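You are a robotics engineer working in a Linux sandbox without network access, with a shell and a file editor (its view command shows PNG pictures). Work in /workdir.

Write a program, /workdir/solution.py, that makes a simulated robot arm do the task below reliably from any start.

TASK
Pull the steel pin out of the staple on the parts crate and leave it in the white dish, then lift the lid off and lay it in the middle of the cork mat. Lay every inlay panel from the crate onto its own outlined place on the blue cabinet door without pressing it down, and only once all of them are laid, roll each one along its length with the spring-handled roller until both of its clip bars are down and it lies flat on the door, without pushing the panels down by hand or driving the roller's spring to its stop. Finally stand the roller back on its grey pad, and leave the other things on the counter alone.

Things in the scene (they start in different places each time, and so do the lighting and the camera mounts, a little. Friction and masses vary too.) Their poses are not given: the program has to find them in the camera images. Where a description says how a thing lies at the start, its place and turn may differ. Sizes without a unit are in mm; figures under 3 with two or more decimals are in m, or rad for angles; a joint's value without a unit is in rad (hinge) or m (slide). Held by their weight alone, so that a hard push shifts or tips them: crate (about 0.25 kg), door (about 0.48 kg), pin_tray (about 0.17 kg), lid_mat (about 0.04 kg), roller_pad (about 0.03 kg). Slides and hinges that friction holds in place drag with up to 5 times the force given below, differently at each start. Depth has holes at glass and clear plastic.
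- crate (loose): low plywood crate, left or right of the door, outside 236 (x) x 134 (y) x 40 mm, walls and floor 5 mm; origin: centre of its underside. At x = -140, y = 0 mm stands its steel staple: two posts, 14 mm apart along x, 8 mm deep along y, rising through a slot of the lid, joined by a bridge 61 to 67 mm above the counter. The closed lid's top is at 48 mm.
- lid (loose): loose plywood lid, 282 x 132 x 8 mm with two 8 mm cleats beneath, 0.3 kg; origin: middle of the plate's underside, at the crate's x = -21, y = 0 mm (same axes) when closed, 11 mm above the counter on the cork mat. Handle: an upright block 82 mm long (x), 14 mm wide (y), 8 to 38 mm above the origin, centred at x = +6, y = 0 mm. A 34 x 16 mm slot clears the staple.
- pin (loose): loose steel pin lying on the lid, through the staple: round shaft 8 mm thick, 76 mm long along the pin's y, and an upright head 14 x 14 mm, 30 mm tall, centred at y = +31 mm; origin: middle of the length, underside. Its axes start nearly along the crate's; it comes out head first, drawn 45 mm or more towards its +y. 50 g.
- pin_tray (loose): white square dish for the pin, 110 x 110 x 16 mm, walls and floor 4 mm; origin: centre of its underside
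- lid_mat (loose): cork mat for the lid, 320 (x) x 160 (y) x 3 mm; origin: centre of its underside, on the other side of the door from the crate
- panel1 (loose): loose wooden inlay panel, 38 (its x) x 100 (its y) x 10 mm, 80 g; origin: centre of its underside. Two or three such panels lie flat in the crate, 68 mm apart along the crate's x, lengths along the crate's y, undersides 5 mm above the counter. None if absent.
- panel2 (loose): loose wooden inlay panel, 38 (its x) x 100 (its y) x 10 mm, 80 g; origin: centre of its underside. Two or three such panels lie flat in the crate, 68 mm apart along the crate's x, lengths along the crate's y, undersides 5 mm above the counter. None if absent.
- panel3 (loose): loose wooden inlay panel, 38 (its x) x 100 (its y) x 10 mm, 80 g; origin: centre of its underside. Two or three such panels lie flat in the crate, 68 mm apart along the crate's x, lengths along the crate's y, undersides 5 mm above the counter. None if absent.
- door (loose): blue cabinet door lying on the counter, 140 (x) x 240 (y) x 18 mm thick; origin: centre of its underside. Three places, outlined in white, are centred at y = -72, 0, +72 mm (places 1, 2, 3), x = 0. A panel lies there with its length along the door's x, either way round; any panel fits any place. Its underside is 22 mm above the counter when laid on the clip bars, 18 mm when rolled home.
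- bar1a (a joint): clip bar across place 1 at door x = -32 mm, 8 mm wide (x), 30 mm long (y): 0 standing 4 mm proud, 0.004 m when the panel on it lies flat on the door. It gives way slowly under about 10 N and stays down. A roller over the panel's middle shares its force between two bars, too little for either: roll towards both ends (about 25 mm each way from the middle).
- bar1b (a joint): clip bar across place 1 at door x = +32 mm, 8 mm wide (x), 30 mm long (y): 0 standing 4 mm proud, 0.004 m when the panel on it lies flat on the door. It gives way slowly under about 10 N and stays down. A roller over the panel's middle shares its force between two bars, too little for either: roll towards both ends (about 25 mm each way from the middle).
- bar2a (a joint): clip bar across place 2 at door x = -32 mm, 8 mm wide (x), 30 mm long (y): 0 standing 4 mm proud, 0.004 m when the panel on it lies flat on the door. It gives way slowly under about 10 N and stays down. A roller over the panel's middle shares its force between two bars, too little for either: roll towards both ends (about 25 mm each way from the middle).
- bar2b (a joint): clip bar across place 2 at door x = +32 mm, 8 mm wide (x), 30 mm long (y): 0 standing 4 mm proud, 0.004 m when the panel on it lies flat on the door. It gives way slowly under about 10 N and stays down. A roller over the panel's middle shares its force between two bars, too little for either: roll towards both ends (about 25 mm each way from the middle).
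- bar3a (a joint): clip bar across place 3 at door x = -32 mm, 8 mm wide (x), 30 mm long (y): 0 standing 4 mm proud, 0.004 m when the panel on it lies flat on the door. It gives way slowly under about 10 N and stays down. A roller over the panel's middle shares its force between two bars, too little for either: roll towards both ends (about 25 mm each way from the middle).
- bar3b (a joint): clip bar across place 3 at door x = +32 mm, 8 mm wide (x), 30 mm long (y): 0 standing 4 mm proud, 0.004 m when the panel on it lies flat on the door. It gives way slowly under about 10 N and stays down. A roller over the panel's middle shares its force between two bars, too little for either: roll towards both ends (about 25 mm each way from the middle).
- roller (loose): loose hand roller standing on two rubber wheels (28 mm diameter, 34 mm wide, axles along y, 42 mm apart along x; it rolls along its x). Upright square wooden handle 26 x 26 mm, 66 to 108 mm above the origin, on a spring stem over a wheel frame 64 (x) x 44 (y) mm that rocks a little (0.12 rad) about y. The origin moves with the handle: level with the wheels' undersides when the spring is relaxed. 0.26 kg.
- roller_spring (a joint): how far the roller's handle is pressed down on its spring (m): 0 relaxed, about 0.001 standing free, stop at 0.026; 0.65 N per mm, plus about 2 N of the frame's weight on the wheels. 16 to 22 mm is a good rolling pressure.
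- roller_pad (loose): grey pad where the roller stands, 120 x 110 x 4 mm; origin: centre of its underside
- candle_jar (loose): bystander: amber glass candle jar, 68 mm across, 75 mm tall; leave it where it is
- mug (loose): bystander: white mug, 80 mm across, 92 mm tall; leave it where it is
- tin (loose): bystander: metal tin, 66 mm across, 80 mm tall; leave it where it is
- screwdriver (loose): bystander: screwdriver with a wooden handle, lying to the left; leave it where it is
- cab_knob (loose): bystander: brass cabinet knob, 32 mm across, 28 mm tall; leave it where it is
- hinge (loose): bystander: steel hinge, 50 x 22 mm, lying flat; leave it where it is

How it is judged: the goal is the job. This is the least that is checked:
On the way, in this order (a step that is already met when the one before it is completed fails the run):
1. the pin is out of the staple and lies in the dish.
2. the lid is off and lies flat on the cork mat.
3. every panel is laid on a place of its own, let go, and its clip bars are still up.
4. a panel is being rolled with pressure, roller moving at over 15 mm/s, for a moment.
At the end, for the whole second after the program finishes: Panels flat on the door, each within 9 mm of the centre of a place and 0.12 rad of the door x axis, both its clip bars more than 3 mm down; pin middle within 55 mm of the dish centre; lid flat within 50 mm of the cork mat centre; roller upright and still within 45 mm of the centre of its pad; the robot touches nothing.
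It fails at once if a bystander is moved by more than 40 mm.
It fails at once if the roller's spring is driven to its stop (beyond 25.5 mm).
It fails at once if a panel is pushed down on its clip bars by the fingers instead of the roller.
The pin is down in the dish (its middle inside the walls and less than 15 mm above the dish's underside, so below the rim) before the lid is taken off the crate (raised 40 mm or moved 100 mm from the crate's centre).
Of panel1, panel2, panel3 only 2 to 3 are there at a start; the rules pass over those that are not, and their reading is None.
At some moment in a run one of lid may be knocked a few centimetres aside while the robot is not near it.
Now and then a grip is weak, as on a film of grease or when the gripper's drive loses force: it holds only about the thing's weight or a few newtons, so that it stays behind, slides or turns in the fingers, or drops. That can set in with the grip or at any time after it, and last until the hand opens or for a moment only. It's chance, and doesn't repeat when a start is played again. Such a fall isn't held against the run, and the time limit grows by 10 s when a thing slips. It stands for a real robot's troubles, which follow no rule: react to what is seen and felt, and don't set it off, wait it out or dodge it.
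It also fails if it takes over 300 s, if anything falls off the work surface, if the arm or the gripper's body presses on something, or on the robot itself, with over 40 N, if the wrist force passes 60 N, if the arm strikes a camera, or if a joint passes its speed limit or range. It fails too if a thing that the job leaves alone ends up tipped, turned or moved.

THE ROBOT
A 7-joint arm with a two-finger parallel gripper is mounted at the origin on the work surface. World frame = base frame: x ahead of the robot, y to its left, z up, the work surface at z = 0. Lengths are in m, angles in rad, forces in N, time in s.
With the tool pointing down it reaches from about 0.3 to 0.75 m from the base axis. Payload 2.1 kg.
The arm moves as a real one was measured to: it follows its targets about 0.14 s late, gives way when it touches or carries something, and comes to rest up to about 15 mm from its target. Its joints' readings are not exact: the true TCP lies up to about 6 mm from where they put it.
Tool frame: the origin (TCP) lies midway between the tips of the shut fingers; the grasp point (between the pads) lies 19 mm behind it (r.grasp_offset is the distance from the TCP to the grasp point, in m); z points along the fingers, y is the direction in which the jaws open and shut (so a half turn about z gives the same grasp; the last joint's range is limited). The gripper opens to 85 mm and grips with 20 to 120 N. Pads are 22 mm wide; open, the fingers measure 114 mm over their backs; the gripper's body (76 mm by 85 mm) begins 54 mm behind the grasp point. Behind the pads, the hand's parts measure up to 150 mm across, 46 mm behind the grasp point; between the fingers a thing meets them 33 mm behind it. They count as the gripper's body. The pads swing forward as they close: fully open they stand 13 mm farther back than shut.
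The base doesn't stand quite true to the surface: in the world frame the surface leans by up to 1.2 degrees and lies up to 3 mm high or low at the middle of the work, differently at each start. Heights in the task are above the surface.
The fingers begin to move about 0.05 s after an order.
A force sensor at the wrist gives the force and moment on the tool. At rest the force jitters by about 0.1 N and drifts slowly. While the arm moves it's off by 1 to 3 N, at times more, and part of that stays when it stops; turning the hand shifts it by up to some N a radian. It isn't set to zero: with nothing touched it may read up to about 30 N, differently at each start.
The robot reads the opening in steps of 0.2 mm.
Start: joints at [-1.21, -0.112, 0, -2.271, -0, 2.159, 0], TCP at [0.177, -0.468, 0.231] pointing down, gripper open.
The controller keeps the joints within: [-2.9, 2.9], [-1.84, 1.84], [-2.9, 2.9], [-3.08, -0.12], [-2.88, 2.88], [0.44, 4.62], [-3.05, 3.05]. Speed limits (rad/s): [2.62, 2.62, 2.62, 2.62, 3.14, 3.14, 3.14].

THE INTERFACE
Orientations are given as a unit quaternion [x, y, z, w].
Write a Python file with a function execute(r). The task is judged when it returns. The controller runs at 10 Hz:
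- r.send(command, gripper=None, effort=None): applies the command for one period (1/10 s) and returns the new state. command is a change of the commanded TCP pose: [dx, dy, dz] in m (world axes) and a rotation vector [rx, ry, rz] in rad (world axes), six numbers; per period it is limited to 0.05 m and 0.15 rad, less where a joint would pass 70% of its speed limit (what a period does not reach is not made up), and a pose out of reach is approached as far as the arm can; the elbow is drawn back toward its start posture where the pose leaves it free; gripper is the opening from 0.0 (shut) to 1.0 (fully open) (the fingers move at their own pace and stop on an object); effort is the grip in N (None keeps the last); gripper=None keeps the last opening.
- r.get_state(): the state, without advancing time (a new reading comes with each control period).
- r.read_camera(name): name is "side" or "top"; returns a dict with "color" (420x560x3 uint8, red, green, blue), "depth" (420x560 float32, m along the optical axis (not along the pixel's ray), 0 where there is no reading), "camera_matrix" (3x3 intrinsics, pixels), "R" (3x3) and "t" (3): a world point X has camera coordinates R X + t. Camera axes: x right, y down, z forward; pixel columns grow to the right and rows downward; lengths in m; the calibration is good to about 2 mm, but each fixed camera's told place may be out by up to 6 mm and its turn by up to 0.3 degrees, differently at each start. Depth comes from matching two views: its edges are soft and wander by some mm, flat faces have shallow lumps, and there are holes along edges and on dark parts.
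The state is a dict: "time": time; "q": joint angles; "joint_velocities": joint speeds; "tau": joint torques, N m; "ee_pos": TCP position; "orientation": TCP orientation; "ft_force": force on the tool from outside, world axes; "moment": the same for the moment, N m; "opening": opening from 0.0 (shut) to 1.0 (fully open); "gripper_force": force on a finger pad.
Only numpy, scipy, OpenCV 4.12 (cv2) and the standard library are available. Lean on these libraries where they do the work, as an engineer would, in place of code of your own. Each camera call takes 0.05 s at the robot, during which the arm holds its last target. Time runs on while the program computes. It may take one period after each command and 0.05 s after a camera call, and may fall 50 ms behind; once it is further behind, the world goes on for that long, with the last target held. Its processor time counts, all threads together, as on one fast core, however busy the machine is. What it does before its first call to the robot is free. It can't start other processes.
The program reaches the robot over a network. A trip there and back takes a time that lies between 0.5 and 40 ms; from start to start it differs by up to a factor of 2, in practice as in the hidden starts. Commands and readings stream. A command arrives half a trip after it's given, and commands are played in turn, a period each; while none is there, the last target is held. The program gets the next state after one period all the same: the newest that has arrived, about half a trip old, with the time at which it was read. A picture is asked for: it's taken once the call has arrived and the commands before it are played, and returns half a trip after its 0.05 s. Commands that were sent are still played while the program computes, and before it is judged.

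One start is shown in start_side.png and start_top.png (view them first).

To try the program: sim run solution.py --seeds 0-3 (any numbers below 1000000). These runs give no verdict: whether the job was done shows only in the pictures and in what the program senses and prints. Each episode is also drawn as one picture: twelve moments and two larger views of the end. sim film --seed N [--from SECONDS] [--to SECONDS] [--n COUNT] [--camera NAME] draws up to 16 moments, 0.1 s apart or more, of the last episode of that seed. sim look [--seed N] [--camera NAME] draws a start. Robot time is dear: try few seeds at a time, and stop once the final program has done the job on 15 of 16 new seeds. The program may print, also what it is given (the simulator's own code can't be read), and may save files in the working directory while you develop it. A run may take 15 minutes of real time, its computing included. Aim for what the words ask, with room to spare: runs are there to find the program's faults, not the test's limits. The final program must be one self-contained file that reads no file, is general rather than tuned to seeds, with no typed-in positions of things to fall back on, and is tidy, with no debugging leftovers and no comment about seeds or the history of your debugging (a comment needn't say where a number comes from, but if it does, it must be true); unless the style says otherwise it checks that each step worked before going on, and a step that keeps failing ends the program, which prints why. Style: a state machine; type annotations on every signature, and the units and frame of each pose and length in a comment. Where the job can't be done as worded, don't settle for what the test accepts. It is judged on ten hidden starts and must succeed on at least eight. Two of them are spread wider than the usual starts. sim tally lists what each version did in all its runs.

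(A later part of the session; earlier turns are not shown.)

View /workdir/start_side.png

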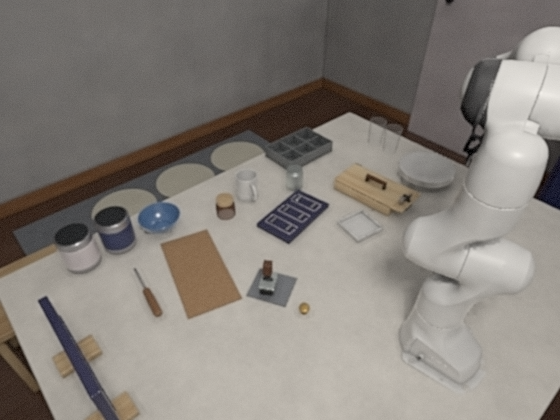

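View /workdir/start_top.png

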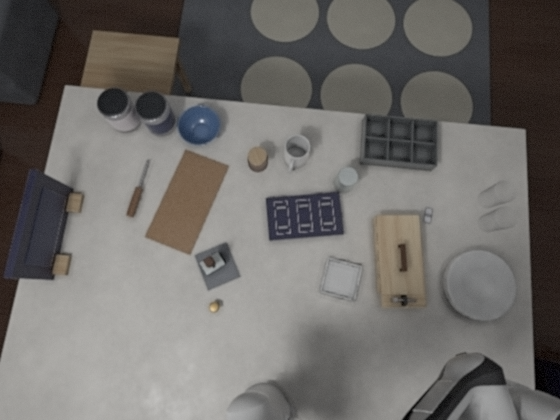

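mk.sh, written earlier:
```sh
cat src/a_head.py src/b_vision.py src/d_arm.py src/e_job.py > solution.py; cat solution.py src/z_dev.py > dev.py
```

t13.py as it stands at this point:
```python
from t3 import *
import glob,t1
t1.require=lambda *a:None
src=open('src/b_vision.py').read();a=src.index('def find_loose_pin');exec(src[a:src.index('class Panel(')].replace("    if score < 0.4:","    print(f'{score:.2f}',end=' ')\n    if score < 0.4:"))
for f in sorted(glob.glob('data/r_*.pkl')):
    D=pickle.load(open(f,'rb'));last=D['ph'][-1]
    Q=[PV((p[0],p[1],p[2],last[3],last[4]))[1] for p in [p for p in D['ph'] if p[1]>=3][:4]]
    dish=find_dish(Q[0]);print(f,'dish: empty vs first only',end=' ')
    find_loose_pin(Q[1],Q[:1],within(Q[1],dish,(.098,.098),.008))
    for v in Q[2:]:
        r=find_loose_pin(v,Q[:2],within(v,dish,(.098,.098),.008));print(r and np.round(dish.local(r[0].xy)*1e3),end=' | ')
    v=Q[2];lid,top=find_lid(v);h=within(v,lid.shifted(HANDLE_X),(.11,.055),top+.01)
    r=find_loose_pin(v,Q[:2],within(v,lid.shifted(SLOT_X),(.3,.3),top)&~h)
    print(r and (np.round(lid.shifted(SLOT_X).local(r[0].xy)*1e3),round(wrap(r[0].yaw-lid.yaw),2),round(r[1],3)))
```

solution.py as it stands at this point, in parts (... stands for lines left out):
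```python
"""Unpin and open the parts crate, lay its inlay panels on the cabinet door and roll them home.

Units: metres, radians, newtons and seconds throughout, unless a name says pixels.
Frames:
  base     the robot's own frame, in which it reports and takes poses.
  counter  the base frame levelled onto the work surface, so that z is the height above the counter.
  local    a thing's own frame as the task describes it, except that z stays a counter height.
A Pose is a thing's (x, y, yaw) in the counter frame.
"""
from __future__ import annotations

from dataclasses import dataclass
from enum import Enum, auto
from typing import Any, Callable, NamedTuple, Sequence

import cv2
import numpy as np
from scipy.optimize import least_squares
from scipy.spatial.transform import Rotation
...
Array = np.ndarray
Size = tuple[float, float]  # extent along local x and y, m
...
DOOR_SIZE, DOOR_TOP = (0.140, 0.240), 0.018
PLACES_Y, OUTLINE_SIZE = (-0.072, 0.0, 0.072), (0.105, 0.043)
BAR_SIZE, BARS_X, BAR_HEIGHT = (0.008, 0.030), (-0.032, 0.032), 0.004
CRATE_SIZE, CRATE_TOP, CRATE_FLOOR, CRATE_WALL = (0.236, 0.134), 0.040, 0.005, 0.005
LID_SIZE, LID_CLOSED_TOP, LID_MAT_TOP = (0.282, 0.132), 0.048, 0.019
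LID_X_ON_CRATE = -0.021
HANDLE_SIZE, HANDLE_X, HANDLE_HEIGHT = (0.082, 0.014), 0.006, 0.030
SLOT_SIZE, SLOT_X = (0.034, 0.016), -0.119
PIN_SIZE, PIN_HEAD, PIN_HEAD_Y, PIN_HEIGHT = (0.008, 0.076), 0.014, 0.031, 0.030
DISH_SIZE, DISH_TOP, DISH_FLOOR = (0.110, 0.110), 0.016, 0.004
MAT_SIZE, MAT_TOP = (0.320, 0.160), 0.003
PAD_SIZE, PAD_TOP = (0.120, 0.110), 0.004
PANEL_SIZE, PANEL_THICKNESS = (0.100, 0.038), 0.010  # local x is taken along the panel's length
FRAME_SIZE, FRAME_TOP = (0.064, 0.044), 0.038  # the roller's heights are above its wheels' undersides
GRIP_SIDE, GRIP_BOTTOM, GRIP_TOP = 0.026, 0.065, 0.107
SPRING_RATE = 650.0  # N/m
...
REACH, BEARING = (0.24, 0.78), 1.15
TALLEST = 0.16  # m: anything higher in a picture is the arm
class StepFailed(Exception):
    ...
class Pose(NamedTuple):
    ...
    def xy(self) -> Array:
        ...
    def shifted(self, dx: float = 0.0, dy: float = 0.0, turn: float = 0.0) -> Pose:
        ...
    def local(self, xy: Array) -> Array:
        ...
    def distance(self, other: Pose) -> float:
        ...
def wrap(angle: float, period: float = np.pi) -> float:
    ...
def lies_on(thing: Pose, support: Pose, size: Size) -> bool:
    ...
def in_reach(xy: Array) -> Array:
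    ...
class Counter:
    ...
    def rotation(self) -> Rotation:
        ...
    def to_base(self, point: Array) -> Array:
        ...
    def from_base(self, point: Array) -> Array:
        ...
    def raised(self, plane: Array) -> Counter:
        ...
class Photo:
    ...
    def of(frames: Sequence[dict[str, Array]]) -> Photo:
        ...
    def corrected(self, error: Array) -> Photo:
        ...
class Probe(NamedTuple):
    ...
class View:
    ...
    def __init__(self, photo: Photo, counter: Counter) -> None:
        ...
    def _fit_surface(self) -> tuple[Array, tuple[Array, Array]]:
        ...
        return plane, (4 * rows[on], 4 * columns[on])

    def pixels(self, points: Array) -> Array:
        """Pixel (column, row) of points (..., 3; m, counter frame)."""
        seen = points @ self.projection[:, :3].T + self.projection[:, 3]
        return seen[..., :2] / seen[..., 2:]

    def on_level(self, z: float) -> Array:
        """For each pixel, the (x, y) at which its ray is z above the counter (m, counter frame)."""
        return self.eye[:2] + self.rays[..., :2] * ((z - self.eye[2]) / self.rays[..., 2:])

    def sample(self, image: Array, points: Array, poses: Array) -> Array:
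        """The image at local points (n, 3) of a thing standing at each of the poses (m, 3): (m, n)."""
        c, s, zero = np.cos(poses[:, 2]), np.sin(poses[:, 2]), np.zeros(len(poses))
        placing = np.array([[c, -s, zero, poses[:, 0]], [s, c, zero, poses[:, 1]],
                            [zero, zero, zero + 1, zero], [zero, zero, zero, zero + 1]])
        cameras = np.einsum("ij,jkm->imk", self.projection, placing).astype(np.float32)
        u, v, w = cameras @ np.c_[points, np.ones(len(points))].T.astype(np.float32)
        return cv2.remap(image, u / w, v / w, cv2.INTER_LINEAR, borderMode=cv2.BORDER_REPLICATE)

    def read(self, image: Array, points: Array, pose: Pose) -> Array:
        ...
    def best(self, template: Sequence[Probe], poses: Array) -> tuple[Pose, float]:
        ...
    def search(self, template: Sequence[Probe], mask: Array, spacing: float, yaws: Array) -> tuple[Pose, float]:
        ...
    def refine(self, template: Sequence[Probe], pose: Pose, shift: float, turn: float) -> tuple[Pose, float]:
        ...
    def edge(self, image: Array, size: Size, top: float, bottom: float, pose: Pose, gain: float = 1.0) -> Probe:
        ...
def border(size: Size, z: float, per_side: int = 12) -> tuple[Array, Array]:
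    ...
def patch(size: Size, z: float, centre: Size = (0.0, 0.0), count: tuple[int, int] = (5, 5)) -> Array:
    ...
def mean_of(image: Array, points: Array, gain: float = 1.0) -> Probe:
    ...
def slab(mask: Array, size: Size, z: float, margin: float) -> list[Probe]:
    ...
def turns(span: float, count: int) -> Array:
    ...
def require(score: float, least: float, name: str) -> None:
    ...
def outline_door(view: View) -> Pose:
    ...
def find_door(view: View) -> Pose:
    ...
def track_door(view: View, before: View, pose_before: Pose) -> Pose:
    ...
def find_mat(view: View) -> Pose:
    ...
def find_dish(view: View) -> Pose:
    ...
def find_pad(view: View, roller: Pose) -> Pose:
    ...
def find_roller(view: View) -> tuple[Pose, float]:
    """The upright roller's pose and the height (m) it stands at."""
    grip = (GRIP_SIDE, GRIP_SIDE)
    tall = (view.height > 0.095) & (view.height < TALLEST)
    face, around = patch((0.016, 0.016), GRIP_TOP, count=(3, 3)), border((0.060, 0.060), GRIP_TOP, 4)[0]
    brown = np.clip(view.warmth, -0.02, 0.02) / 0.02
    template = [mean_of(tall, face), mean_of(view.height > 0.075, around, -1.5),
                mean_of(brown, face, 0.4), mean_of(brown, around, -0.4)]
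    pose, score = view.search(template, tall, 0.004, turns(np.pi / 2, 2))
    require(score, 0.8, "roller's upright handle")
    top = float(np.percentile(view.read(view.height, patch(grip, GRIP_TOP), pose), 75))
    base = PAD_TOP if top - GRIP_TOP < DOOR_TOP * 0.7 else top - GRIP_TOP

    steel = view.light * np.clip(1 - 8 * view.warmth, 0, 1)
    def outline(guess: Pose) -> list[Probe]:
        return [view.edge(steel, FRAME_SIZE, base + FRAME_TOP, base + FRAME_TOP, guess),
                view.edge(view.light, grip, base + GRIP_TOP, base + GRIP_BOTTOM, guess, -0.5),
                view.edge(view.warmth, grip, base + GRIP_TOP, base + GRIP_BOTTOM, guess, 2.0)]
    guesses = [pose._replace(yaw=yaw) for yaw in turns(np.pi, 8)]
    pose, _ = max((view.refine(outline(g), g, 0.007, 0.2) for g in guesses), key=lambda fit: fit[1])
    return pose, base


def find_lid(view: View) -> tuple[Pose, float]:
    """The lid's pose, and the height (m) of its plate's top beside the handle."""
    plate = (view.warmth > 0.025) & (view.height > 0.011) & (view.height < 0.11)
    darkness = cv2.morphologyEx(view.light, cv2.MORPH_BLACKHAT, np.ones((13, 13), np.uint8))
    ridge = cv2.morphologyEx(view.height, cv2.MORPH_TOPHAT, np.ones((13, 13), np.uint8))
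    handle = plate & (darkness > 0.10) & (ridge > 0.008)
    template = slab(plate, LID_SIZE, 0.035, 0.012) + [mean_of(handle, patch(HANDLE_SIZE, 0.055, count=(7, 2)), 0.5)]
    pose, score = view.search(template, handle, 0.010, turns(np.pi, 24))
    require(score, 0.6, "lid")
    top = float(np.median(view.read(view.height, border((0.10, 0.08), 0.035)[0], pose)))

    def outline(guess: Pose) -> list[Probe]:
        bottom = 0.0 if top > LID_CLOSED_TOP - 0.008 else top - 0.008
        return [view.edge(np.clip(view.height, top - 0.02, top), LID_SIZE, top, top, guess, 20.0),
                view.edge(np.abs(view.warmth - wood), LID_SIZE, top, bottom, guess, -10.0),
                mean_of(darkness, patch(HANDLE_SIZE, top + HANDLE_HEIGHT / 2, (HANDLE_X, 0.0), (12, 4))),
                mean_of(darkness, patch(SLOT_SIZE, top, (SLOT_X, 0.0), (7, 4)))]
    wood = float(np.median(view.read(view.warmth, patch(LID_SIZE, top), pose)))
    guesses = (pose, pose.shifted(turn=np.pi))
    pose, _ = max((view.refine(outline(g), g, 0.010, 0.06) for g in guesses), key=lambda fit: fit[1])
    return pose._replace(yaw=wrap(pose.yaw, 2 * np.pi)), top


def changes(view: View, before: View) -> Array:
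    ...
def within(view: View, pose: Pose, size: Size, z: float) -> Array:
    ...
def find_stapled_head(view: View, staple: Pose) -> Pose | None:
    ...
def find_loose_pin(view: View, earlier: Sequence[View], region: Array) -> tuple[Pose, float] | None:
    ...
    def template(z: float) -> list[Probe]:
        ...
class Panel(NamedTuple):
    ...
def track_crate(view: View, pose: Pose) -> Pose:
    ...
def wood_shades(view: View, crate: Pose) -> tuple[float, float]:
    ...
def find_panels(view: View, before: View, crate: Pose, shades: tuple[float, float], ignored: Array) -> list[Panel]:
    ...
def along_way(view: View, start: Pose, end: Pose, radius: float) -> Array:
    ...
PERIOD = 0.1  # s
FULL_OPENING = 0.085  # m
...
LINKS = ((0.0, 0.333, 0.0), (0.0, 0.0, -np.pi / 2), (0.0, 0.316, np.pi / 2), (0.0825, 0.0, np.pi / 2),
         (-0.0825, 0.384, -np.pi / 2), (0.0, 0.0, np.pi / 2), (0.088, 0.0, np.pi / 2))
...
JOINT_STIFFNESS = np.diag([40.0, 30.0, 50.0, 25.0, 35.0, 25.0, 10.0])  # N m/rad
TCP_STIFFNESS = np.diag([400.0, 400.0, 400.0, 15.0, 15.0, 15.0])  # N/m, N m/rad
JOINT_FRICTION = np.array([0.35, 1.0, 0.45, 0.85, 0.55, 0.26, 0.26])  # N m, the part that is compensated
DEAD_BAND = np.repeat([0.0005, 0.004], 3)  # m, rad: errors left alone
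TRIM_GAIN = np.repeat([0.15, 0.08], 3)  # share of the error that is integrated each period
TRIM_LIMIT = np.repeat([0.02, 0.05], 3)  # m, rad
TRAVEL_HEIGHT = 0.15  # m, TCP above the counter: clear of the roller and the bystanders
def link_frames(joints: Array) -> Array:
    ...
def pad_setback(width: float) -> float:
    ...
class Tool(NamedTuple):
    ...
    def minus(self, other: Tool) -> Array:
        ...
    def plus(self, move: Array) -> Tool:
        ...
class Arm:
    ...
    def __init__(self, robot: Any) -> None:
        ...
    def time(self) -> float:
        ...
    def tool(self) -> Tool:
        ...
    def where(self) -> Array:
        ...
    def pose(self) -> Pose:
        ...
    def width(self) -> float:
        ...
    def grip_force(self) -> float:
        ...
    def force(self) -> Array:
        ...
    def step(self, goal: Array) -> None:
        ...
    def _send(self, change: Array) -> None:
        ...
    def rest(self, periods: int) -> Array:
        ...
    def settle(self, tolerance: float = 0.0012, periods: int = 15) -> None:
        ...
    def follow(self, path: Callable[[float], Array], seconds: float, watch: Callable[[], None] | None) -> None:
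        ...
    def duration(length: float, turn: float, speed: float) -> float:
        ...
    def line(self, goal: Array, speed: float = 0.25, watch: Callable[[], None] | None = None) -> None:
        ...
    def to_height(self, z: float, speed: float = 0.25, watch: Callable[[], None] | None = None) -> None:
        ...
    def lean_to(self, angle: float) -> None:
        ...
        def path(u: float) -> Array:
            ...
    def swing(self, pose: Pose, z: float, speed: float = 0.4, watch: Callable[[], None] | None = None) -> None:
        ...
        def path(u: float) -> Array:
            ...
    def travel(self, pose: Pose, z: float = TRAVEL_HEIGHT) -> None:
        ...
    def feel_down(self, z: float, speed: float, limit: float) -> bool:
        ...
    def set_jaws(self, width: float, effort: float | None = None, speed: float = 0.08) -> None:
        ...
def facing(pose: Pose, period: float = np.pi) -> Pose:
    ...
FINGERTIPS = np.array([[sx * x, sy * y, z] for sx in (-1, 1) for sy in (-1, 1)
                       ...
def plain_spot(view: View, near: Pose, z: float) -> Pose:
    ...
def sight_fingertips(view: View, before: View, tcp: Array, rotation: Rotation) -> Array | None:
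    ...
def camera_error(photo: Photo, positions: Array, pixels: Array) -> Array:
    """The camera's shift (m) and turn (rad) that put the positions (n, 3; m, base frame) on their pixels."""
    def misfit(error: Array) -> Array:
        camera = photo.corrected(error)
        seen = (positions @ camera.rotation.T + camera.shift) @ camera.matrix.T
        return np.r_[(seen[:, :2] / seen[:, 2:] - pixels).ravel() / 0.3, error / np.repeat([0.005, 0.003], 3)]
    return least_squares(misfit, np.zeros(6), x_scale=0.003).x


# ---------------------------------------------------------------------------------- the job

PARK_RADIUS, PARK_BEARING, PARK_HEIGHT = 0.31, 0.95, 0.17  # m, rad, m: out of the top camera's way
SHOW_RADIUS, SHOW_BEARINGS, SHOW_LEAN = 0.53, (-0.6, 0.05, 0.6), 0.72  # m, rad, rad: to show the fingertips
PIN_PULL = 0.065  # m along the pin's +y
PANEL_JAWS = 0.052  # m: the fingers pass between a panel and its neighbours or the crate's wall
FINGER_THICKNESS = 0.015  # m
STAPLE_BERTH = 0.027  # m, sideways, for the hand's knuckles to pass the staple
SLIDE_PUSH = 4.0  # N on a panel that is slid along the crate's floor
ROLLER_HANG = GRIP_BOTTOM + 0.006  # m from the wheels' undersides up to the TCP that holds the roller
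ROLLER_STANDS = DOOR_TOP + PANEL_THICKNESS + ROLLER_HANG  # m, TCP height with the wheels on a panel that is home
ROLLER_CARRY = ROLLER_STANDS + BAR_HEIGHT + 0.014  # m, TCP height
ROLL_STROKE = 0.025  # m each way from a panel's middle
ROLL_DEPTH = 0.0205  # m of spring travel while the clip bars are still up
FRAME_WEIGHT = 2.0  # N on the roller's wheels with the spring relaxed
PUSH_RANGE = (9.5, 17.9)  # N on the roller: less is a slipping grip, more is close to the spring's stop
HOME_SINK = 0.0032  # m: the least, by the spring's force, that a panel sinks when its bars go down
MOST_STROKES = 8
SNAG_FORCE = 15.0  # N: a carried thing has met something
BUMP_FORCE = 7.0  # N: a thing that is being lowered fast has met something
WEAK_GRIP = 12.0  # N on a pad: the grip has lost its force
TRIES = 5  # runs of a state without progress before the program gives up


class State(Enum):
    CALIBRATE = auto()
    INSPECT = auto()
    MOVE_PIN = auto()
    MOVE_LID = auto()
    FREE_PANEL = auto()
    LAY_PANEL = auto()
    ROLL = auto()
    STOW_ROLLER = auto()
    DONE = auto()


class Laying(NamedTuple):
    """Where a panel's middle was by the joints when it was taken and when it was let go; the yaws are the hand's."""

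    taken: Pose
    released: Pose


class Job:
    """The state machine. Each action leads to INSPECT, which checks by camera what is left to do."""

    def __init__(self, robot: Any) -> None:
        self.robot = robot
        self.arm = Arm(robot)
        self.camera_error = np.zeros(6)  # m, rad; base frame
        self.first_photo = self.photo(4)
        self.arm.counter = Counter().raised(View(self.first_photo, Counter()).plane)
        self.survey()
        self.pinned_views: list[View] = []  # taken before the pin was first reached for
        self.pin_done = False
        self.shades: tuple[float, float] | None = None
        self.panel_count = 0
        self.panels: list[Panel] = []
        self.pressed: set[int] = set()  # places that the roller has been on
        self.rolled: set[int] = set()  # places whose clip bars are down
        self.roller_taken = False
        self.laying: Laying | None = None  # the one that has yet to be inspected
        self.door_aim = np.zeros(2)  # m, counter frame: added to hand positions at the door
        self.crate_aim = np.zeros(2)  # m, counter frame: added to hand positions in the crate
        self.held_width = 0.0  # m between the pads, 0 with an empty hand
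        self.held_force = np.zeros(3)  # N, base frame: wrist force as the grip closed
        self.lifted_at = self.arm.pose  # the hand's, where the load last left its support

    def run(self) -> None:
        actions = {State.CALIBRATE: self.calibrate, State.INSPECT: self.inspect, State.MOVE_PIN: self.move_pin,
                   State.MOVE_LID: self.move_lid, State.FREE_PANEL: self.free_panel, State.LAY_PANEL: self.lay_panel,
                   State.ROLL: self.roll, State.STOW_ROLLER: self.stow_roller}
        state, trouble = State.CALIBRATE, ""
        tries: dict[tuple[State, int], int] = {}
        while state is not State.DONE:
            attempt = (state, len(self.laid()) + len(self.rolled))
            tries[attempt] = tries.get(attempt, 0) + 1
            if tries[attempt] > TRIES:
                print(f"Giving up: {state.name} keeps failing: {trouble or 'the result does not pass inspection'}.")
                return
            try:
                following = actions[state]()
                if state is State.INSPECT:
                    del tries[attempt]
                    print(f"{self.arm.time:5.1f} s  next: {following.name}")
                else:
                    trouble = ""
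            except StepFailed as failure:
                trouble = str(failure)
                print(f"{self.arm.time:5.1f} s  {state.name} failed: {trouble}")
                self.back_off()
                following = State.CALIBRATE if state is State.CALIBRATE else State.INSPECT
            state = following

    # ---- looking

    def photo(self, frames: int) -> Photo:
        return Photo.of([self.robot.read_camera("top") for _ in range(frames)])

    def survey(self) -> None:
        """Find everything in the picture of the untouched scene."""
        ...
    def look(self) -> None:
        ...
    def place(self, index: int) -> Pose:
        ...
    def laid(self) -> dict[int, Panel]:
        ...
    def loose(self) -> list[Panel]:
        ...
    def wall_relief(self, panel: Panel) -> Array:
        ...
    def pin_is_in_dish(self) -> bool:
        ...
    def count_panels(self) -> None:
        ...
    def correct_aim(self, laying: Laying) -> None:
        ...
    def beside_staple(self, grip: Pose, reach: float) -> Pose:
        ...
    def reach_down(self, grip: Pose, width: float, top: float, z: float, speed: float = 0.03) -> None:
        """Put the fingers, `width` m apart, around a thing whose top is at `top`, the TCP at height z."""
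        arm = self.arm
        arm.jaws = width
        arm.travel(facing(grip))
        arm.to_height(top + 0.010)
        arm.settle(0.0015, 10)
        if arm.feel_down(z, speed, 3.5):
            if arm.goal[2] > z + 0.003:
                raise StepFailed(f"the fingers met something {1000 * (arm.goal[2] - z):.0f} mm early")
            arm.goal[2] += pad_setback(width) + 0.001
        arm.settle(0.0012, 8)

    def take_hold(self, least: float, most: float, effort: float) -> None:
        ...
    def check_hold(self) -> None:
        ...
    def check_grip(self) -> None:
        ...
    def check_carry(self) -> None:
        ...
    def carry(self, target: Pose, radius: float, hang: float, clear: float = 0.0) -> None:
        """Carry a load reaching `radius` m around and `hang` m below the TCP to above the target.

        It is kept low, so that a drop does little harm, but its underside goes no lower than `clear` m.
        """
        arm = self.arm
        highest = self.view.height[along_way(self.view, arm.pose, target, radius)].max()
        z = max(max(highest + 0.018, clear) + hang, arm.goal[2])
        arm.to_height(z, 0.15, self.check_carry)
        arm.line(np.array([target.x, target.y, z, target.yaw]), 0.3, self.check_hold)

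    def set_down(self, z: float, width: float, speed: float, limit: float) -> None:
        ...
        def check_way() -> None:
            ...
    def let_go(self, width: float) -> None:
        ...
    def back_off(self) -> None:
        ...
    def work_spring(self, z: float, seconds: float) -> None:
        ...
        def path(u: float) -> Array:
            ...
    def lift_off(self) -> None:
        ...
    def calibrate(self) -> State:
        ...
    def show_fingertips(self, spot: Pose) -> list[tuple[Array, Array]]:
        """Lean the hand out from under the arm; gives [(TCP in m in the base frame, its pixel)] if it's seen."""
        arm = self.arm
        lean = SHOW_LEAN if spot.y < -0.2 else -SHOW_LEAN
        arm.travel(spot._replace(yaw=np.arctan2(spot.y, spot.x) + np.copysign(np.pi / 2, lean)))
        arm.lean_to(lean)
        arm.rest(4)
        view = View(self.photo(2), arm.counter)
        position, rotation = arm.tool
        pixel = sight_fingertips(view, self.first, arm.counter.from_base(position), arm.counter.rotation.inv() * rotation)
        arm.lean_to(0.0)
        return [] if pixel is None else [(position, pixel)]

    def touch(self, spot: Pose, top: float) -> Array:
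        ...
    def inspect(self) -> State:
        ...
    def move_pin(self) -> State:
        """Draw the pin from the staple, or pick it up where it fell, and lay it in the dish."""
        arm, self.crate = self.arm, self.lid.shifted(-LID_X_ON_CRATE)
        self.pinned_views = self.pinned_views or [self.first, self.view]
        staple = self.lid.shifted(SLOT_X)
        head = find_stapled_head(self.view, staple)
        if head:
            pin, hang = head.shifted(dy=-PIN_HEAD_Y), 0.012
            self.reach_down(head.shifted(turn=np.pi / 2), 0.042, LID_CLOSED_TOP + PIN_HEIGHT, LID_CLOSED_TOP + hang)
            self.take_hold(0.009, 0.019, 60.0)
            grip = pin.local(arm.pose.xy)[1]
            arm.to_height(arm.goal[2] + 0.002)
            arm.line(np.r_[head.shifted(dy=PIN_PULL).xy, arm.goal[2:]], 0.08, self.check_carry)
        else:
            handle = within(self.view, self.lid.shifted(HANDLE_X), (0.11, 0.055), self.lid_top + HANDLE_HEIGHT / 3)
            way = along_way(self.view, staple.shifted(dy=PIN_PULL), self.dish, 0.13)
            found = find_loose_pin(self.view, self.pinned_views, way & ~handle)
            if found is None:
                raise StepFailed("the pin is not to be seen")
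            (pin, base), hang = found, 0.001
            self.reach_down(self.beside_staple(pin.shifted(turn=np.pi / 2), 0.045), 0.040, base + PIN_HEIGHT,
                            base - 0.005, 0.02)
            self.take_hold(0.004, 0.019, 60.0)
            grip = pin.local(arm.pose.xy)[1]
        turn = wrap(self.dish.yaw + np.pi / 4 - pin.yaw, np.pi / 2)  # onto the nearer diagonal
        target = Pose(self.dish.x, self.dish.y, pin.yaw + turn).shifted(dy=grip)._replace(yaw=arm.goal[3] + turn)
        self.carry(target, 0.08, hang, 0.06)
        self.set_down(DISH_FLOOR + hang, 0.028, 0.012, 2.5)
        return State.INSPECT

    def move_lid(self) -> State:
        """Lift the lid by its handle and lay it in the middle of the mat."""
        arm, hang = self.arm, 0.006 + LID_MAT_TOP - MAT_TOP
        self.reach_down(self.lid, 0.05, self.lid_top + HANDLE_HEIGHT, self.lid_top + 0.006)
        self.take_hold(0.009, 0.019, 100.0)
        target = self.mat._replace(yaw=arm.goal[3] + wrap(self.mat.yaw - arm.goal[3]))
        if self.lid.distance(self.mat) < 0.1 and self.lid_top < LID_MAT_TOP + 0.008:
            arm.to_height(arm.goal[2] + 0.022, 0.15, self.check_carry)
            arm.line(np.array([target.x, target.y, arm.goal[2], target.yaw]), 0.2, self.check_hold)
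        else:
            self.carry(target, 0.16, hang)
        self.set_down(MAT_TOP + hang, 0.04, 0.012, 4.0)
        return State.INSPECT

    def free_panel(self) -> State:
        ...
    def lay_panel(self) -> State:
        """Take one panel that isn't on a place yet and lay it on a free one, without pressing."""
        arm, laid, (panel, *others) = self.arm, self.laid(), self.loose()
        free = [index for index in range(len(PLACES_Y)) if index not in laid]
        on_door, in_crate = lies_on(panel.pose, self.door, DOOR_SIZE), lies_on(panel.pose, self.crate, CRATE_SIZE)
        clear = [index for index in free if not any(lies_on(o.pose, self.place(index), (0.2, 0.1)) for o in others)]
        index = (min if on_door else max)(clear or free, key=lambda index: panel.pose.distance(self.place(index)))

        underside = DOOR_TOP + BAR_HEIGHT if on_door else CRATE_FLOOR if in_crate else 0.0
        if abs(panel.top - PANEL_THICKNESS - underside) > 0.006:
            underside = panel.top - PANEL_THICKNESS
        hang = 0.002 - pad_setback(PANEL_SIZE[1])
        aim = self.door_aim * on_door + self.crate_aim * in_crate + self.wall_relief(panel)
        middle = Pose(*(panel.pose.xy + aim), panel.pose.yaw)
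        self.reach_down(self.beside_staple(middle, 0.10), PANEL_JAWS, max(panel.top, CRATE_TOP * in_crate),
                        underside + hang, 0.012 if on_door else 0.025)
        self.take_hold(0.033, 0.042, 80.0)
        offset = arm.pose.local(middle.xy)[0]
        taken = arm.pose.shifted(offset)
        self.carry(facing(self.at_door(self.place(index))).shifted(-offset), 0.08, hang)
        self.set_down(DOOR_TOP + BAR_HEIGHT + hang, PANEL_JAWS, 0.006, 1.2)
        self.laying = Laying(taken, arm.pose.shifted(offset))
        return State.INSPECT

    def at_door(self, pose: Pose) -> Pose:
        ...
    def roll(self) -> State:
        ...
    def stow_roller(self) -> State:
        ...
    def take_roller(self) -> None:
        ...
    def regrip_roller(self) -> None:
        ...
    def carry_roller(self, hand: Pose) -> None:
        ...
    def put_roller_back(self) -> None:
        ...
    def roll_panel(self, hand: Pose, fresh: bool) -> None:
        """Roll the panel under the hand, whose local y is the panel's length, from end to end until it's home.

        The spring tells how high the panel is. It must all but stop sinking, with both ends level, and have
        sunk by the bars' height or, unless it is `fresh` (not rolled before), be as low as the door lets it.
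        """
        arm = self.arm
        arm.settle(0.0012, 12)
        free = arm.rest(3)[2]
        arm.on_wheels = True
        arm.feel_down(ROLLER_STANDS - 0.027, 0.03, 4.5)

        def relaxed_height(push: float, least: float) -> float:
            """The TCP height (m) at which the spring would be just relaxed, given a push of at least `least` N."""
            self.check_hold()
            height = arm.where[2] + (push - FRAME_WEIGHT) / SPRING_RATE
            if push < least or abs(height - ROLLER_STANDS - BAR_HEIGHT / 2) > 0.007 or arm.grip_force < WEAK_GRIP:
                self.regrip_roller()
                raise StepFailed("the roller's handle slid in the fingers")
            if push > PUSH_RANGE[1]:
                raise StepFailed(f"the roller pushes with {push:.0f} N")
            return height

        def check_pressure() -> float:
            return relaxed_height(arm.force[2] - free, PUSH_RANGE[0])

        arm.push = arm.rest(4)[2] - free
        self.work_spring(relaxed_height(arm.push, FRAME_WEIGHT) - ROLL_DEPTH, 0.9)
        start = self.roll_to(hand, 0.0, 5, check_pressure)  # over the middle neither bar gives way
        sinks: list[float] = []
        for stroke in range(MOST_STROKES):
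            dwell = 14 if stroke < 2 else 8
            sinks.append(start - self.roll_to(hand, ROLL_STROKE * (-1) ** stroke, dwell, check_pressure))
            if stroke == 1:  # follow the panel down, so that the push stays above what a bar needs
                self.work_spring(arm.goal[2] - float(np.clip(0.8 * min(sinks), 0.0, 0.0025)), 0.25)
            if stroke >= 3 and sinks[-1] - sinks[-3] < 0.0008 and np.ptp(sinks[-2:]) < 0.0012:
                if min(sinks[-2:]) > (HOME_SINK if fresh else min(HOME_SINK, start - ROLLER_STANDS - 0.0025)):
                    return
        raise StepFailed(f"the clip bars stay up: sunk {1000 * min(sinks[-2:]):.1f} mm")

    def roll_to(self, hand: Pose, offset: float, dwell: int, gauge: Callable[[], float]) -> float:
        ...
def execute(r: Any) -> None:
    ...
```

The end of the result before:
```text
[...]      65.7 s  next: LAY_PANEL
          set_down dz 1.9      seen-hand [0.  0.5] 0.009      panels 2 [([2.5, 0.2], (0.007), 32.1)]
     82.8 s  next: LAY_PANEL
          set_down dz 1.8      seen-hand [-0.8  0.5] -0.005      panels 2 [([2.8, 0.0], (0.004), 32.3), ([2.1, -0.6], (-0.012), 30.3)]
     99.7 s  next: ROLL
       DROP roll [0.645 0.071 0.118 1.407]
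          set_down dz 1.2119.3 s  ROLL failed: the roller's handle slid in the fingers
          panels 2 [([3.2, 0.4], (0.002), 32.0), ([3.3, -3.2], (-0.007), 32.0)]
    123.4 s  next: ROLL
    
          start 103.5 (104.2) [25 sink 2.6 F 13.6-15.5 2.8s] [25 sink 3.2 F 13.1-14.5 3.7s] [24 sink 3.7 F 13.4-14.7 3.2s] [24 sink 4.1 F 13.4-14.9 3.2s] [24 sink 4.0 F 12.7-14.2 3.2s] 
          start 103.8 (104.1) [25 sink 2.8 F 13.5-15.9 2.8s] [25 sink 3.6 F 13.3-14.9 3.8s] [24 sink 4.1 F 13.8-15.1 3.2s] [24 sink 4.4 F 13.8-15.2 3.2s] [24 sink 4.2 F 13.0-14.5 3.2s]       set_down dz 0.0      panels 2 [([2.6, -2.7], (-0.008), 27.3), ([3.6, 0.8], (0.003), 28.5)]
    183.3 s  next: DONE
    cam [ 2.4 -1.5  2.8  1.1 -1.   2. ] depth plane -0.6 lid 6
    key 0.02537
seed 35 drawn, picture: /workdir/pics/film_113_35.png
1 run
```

```bash
cd /workdir && python3 - <<'E'
import pickle,glob,numpy as np
Q=[]
for f in glob.glob('data/r_*.pkl'):
    L=pickle.load(open(f,'rb'))['log'];q=np.array([l[8] for l in L]);Q.append(q);i=np.abs(q[:,6]).argmax();w=L[i][2]
    print(f[7:-4],round(L[i][0]),q[i,6].round(2),round(w[3]-np.arctan2(w[1],w[0]),2),end=' | ')
Q=np.vstack(Q);print();print(Q.min(0).round(2),Q.max(0).round(2))
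E
awk 'length>120{print FILENAME": "FNR": "length}' solution.py; python3 - <<'E'
import ast,re
s=open('/workdir/solution.py').read();t=ast.parse(s)
for n in ast.walk(t):
    if isinstance(n,ast.FunctionDef):
        if n.returns is None or any(a.annotation is None and a.arg!='self' for a in n.args.args): print('unannotated',n.name)
        if len(re.findall(r'\b'+n.name+r'\b',s))<2: print('unused',n.name)
for w in sorted(set(re.findall(r'\b[A-Z][A-Z_]{3,}\b',s))):
    if len(re.findall(r'\b'+w+r'\b',s))<2: print('once',w)
E
```

```text
-0.02935 11 2.42 -1.56 | 0.01329 5 -2.38 1.58 | -0.00658 11 2.32 -1.56 | -0.02130 42 2.88 -2.78 | -0.01063 5 -2.41 1.58 | 0.01706 178 -1.92 1.88 | 0.06712 42 2.37 -2.36 | 0.06549 16 2.36 -1.58 | 0.03651 5 -2.33 1.57 | -0.01477 11 2.36 -1.56 | -0.06684 43 2.84 -2.8 | -0.03817 26 2.34 -1.56 | 0.04059 5 -2.31 1.55 | 0.03319 16 2.4 -1.57 | 0.02319 11 2.35 -1.57 | 0.01606 5 -2.35 1.58 | 0.02167 43 2.67 -2.63 | -0.02195 20 2.32 -1.58 | -0.00548 15 2.4 -1.58 | -0.03568 15 2.34 -1.58 | 0.02537 16 2.37 -1.57 | 0.01969 5 -2.39 1.56 | -0.01877 20 2.4 -1.56 | 0.00315 41 2.56 -2.44 | 
[-1.23 -0.74 -0.57 -2.95 -0.8   1.93 -2.41] [ 1.05  0.84  0.53 -1.36  0.76  2.84  2.88]
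solution.py: 1084: 122
unused execute
unused on_level
once BORDER_REPLICATE
once INTER_LINEAR
once MORPH_TOPHAT
```

```bash
cd /workdir && python3 - <<'E'
def rep(a,b):
    global s
    assert s.count(a)==1,(s.count(a),a)
    s=s.replace(a,b)
s=open('src/e_job.py').read()
rep('''        turn = wrap(self.dish.yaw + np.pi / 4 - pin.yaw, np.pi / 2)  # onto the nearer diagonal
''','''        sense = np.copysign(1.0, np.arctan2(self.dish.y, self.dish.x) - arm.goal[3])  # toward the last joint's middle
        turn = sense * (sense * (self.dish.yaw + np.pi / 4 - pin.yaw) % (np.pi / 2))  # rad, onto a diagonal of the dish
''')
rep('''    """The state machine. Each action leads to INSPECT, which checks by camera what is left to do."""
''','''    """The state machine. Each action leads to INSPECT, which checks by camera what is left to do."""

    first: View  # of the untouched scene
    view: View  # the newest
    first_door: Pose  # as in the first view; this and the poses below: m, rad, counter frame
    door: Pose
    mat: Pose
    dish: Pose
    pad: Pose
    crate: Pose
    lid: Pose
    lid_top: float  # m above the counter
''')
rep('''            state = following
''','''            state = following
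        self.report()

    def report(self) -> None:
        misses = ", ".join(f"{1000 * panel.pose.distance(self.place(i)):.1f}" for i, panel in self.laid().items())
        print(f"Done. By the camera the {self.panel_count} panels are {misses} mm off their places, "
              f"the lid {1000 * self.lid.distance(self.mat):.0f} mm off the mat's middle, "
              f"the roller {1000 * find_roller(self.view)[0].distance(self.pad):.0f} mm off its pad's.")
''')
rep('''        pixel = sight_fingertips(view, self.first, arm.counter.from_base(position), arm.counter.rotation.inv() * rotation)
''','''        tcp = arm.counter.from_base(position)
        pixel = sight_fingertips(view, self.first, tcp, arm.counter.rotation.inv() * rotation)
''')
rep('''        self.shades: tuple[float, float] | None = None
''','''        self.shades: tuple[float, float] | None = None  # hues of the plywood and of the panels
''')
rep('''        self.lifted_at = self.arm.pose  # the hand's, where the load last left its support''','''        self.lifted_at = self.arm.pose  # counter frame: the hand, where the load last left its support''')
rep('''    taken: Pose
    released: Pose
''','''    taken: Pose  # m, rad; counter frame
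    released: Pose  # m, rad; counter frame
''')
rep('''        arm, self.crate = self.arm, self.lid.shifted(-LID_X_ON_CRATE)
''','''        arm = self.arm
        self.crate = self.lid.shifted(-LID_X_ON_CRATE)
''')
rep("pin, hang = head.shifted(dy=-PIN_HEAD_Y), 0.012\n","pin, hang = head.shifted(dy=-PIN_HEAD_Y), 0.012  # hang: m from the underside up to the TCP\n")
rep('''            grip = pin.local(arm.pose.xy)[1]
            arm.to_height''','''            grip = pin.local(arm.pose.xy)[1]  # m along the pin's y
            arm.to_height''')
rep("arm, hang = self.arm, 0.006 + LID_MAT_TOP - MAT_TOP\n","arm, hang = self.arm, 0.006 + LID_MAT_TOP - MAT_TOP  # hang: m from the cleats' undersides up to the TCP\n")
rep("hang = 0.002 - pad_setback(PANEL_SIZE[1])\n","hang = 0.002 - pad_setback(PANEL_SIZE[1])  # m from the underside up to the TCP\n")
rep("offset = arm.pose.local(middle.xy)[0]\n","offset = arm.pose.local(middle.xy)[0]  # m along the tool's x, from the TCP to the panel's middle\n")
rep("        sinks: list[float] = []\n","        sinks: list[float] = []  # m, at the end of each stroke\n")
rep('''            if stroke >= 3 and sinks[-1] - sinks[-3] < 0.0008 and np.ptp(sinks[-2:]) < 0.0012:
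                if min(sinks[-2:]) > (HOME_SINK if fresh else min(HOME_SINK, start - ROLLER_STANDS - 0.0025)):
                    return
''','''            settled = stroke >= 3 and sinks[-1] - sinks[-3] < 0.0008 and np.ptp(sinks[-2:]) < 0.0012
            if settled and min(sinks[-2:]) > needed:
                return
''')
rep("        sinks: list[float] = []  #","        needed = HOME_SINK if fresh else min(HOME_SINK, start - ROLLER_STANDS - 0.0025)  # m\n        sinks: list[float] = []  #")
open('src/e_job.py','w').write(s)
s=open('src/b_vision.py').read()
a=s.index('    def on_level');b=s.index('    def sample');s=s[:a]+s[b:]
rep('''1 - 8 * view.warmth, 0, 1)
    def outline''','''1 - 8 * view.warmth, 0, 1)

    def outline''')
rep('''    top = float(np.median(view.read(view.height, border((0.10, 0.08), 0.035)[0], pose)))
''','''    top = float(np.median(view.read(view.height, border((0.10, 0.08), 0.035)[0], pose)))
    wood = float(np.median(view.read(view.warmth, patch(LID_SIZE, top), pose)))
''')
rep('''    wood = float(np.median(view.read(view.warmth, patch(LID_SIZE, top), pose)))
    guesses''','''    guesses''')
rep('''DOOR_TOP * 0.7 else top - GRIP_TOP

    steel''','''DOOR_TOP * 0.7 else top - GRIP_TOP
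    steel''')
open('src/b_vision.py','w').write(s)
s=open('src/a_head.py').read()
rep('''A Pose is a thing's (x, y, yaw) in the counter frame.
''','''A Pose is a thing's (x, y, yaw) in the counter frame. A height (z, top, base, underside) is above the
counter unless its comment says otherwise.
''')
open('src/a_head.py','w').write(s)
E
sh mk.sh; awk 'length>120{print FILENAME": "FNR": "length}' solution.py; python3 -m pyflakes solution.py 2>&1 | head; sed -n '/^class Job/,$p' solution.py | sed -n 95,175p; sim run solution.py --seeds 100-103
```

```text
        """The panels that lie well on a place, by the place's index."""
        shift, turn = (0.007, 0.09) if self.roller_taken else (0.0045, 0.06)
        return {index: panel for index in range(len(PLACES_Y)) for panel in self.panels
                if panel.pose.distance(self.place(index)) < shift and abs(wrap(panel.pose.yaw - self.door.yaw)) < turn
                and panel.top < DOOR_TOP + BAR_HEIGHT + PANEL_THICKNESS + 0.006}

    def loose(self) -> list[Panel]:
        """The panels yet to be laid: those astray on the door first, the topmost first, from the crate's middle out."""
        laid = self.laid().values()
        return sorted((panel for panel in self.panels if panel not in laid), key=lambda panel: (
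            panel.pose.distance(self.door) > 0.15, -round((panel.top - CRATE_FLOOR) / PANEL_THICKNESS),
            panel.pose.distance(self.crate)))

    def wall_relief(self, panel: Panel) -> Array:
        """The shift (m, counter frame) that fingers around a panel in the crate need to clear the walls."""
        if not lies_on(panel.pose, self.crate, CRATE_SIZE):
            return np.zeros(2)
        reach, inside = PANEL_JAWS / 2 + FINGER_THICKNESS, np.array(CRATE_SIZE) / 2 - CRATE_WALL
        backs = self.crate.local(np.array([panel.pose.shifted(dy=side * reach).xy for side in (-1, 1)]))
        return self.crate.shifted(*np.sum(np.clip(backs, -inside, inside) - backs, axis=0)).xy - self.crate.xy

    def pin_is_in_dish(self) -> bool:
        around = within(self.view, self.dish, (DISH_SIZE[0] + 0.06, DISH_SIZE[1] + 0.06), DISH_FLOOR)
        found = self.pinned_views and find_loose_pin(self.view, self.pinned_views, around)
        if not found:
            return False
        ends = np.array([found[0].shifted(dy=sign * PIN_SIZE[1] / 2).xy for sign in (-1, 1)])
        return bool(np.abs(self.dish.local(ends)).max() < DISH_SIZE[0] / 2 - 0.004)

    def count_panels(self) -> None:
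        """Find the door and all the panels afresh, and learn from where the last one came to lie."""
        view = self.view
        self.door = track_door(view, self.first, self.first_door)
        self.crate = track_crate(view, self.crate)
        self.shades = self.shades or wood_shades(view, self.crate)
        lid = within(view, self.lid, (LID_SIZE[0] + 0.01, LID_SIZE[1] + 0.01), self.lid_top)
        self.panels = find_panels(view, self.first, self.crate, self.shades, lid)
        self.panel_count = max(self.panel_count, len(self.panels))
        if len(self.panels) < max(self.panel_count, 2):
            raise StepFailed(f"only {len(self.panels)} panels are to be seen")
        if self.laying:
            self.correct_aim(self.laying)
            self.laying = None

    def correct_aim(self, laying: Laying) -> None:
        """The jaws centre a panel across its width, so a miss that way is the hand's own at the door.

        A miss along its length was brought from where it was picked up.
        """
        expected = Pose(*(laying.released.xy - self.door_aim), laying.released.yaw)
        seen = min((panel.pose for panel in self.panels), key=expected.distance)
        along, across = 0.7 * expected.local(seen.xy)
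        if expected.distance(seen) < 0.012 and abs(wrap(seen.yaw - expected.yaw)) < 0.06:
            self.door_aim -= expected.shifted(dy=across).xy - expected.xy
            if lies_on(laying.taken, self.crate, CRATE_SIZE):
                self.crate_aim += laying.taken.shifted(along).xy - laying.taken.xy

    # ---- handling

    def beside_staple(self, grip: Pose, reach: float) -> Pose:
        """The grip moved along its local x, if need be, so that a hand reaching `reach` m along y misses the staple."""
        along, across = grip.local(self.crate.shifted(LID_X_ON_CRATE + SLOT_X).xy)
        if abs(across) < reach and abs(along) < STAPLE_BERTH:
            return grip.shifted(along - np.copysign(STAPLE_BERTH, along))
        return grip

    def reach_down(self, grip: Pose, width: float, top: float, z: float, speed: float = 0.03) -> None:
        """Put the fingers, `width` m apart, around a thing whose top is at `top`, the TCP at height z."""
        arm = self.arm
        arm.jaws = width
        arm.travel(facing(grip))
        arm.to_height(top + 0.010)
        arm.settle(0.0015, 10)
        if arm.feel_down(z, speed, 3.5):
            if arm.goal[2] > z + 0.003:
                raise StepFailed(f"the fingers met something {1000 * (arm.goal[2] - z):.0f} mm early")
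            arm.goal[2] += pad_setback(width) + 0.001
        arm.settle(0.0012, 8)

    def take_hold(self, least: float, most: float, effort: float) -> None:
        """Close the jaws with `effort` N on a thing between `least` and `most` m thick."""
seed 100: ran (194.13 s, 0.48 s of it while the program computed)
  peaks (forces smoothed over 0.04 s; joint_speed as a share of its limit): {'wrist_N': 13.87, 'joint_speed': 0.46}
  printed:
     27.7 s  next: MOVE_PIN
     45.6 s  next: MOVE_LID
     64.8 s  next: LAY_PANEL
     83.0 s  next: LAY_PANEL
    101.0 s  next: LAY_PANEL
    119.1 s  next: ROLL
    192.6 s  next: DONE
    Done. By the camera the 3 panels are 0.6, 3.3, 3.2 mm off their places, the lid 4 mm off the mat's middle, the roller 3 mm off its pad's.
seed 101: ran (213.28 s, 0.6 s of it while the program computed)
  peaks (forces smoothed over 0.04 s; joint_speed as a share of its limit): {'wrist_N': 13.23, 'joint_speed': 0.45}
  printed:
     28.4 s  next: MOVE_PIN
     46.1 s  next: MOVE_LID
     64.7 s  next: LAY_PANEL
     81.7 s  next: LAY_PANEL
     89.8 s  LAY_PANEL failed: the grip is weak
     94.2 s  next: LAY_PANEL
    111.8 s  next: LAY_PANEL
    118.5 s  LAY_PANEL failed: the fingers met something 22 mm early
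    121.9 s  next: LAY_PANEL
    138.7 s  next: ROLL
    211.7 s  next: DONE
    Done. By the camera the 3 panels are 3.6, 1.8, 2.3 mm off their places, the lid 3 mm off the mat's middle, the roller 3 mm off its pad's.
seed 102: ran (194.62 s, 0.47 s of it while the program computed)
  peaks (forces smoothed over 0.04 s; joint_speed as a share of its limit): {'wrist_N': 13.75, 'joint_speed': 0.43}
  printed:
     29.3 s  next: MOVE_PIN
     46.6 s  next: MOVE_LID
     65.2 s  next: MOVE_LID
     78.5 s  next: LAY_PANEL
     96.3 s  next: LAY_PANEL
    110.7 s  next: LAY_PANEL
    118.3 s  LAY_PANEL failed: the grip is weak
    122.4 s  next: LAY_PANEL
    139.0 s  next: ROLL
    193.0 s  next: DONE
    Done. By the camera the 2 panels are 2.9, 3.5 mm off their places, the lid 2 mm off the mat's middle, the roller 1 mm off its pad's.
seed 103: ran (153.94 s, 0.36 s of it while the program computed)
  peaks (forces smoothed over 0.04 s; joint_speed as a share of its limit): {'wrist_N': 13.12, 'joint_speed': 0.46}
  printed:
     27.9 s  next: MOVE_PIN
     44.4 s  next: MOVE_LID
     62.0 s  next: LAY_PANEL
     79.3 s  next: LAY_PANEL
     97.3 s  next: ROLL
    152.4 s  next: DONE
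    Done. By the camera the 2 panels are 2.7, 4.2 mm off their places, the lid 1 mm off the mat's middle, the roller 2 mm off its pad's.
seed 100 drawn, picture: /workdir/pics/film_117_100.png
seed 101 drawn, picture: /workdir/pics/film_117_101.png
seed 102 drawn, picture: /workdir/pics/film_117_102.png
seed 103 drawn, picture: /workdir/pics/film_117_103.png
4 run
```

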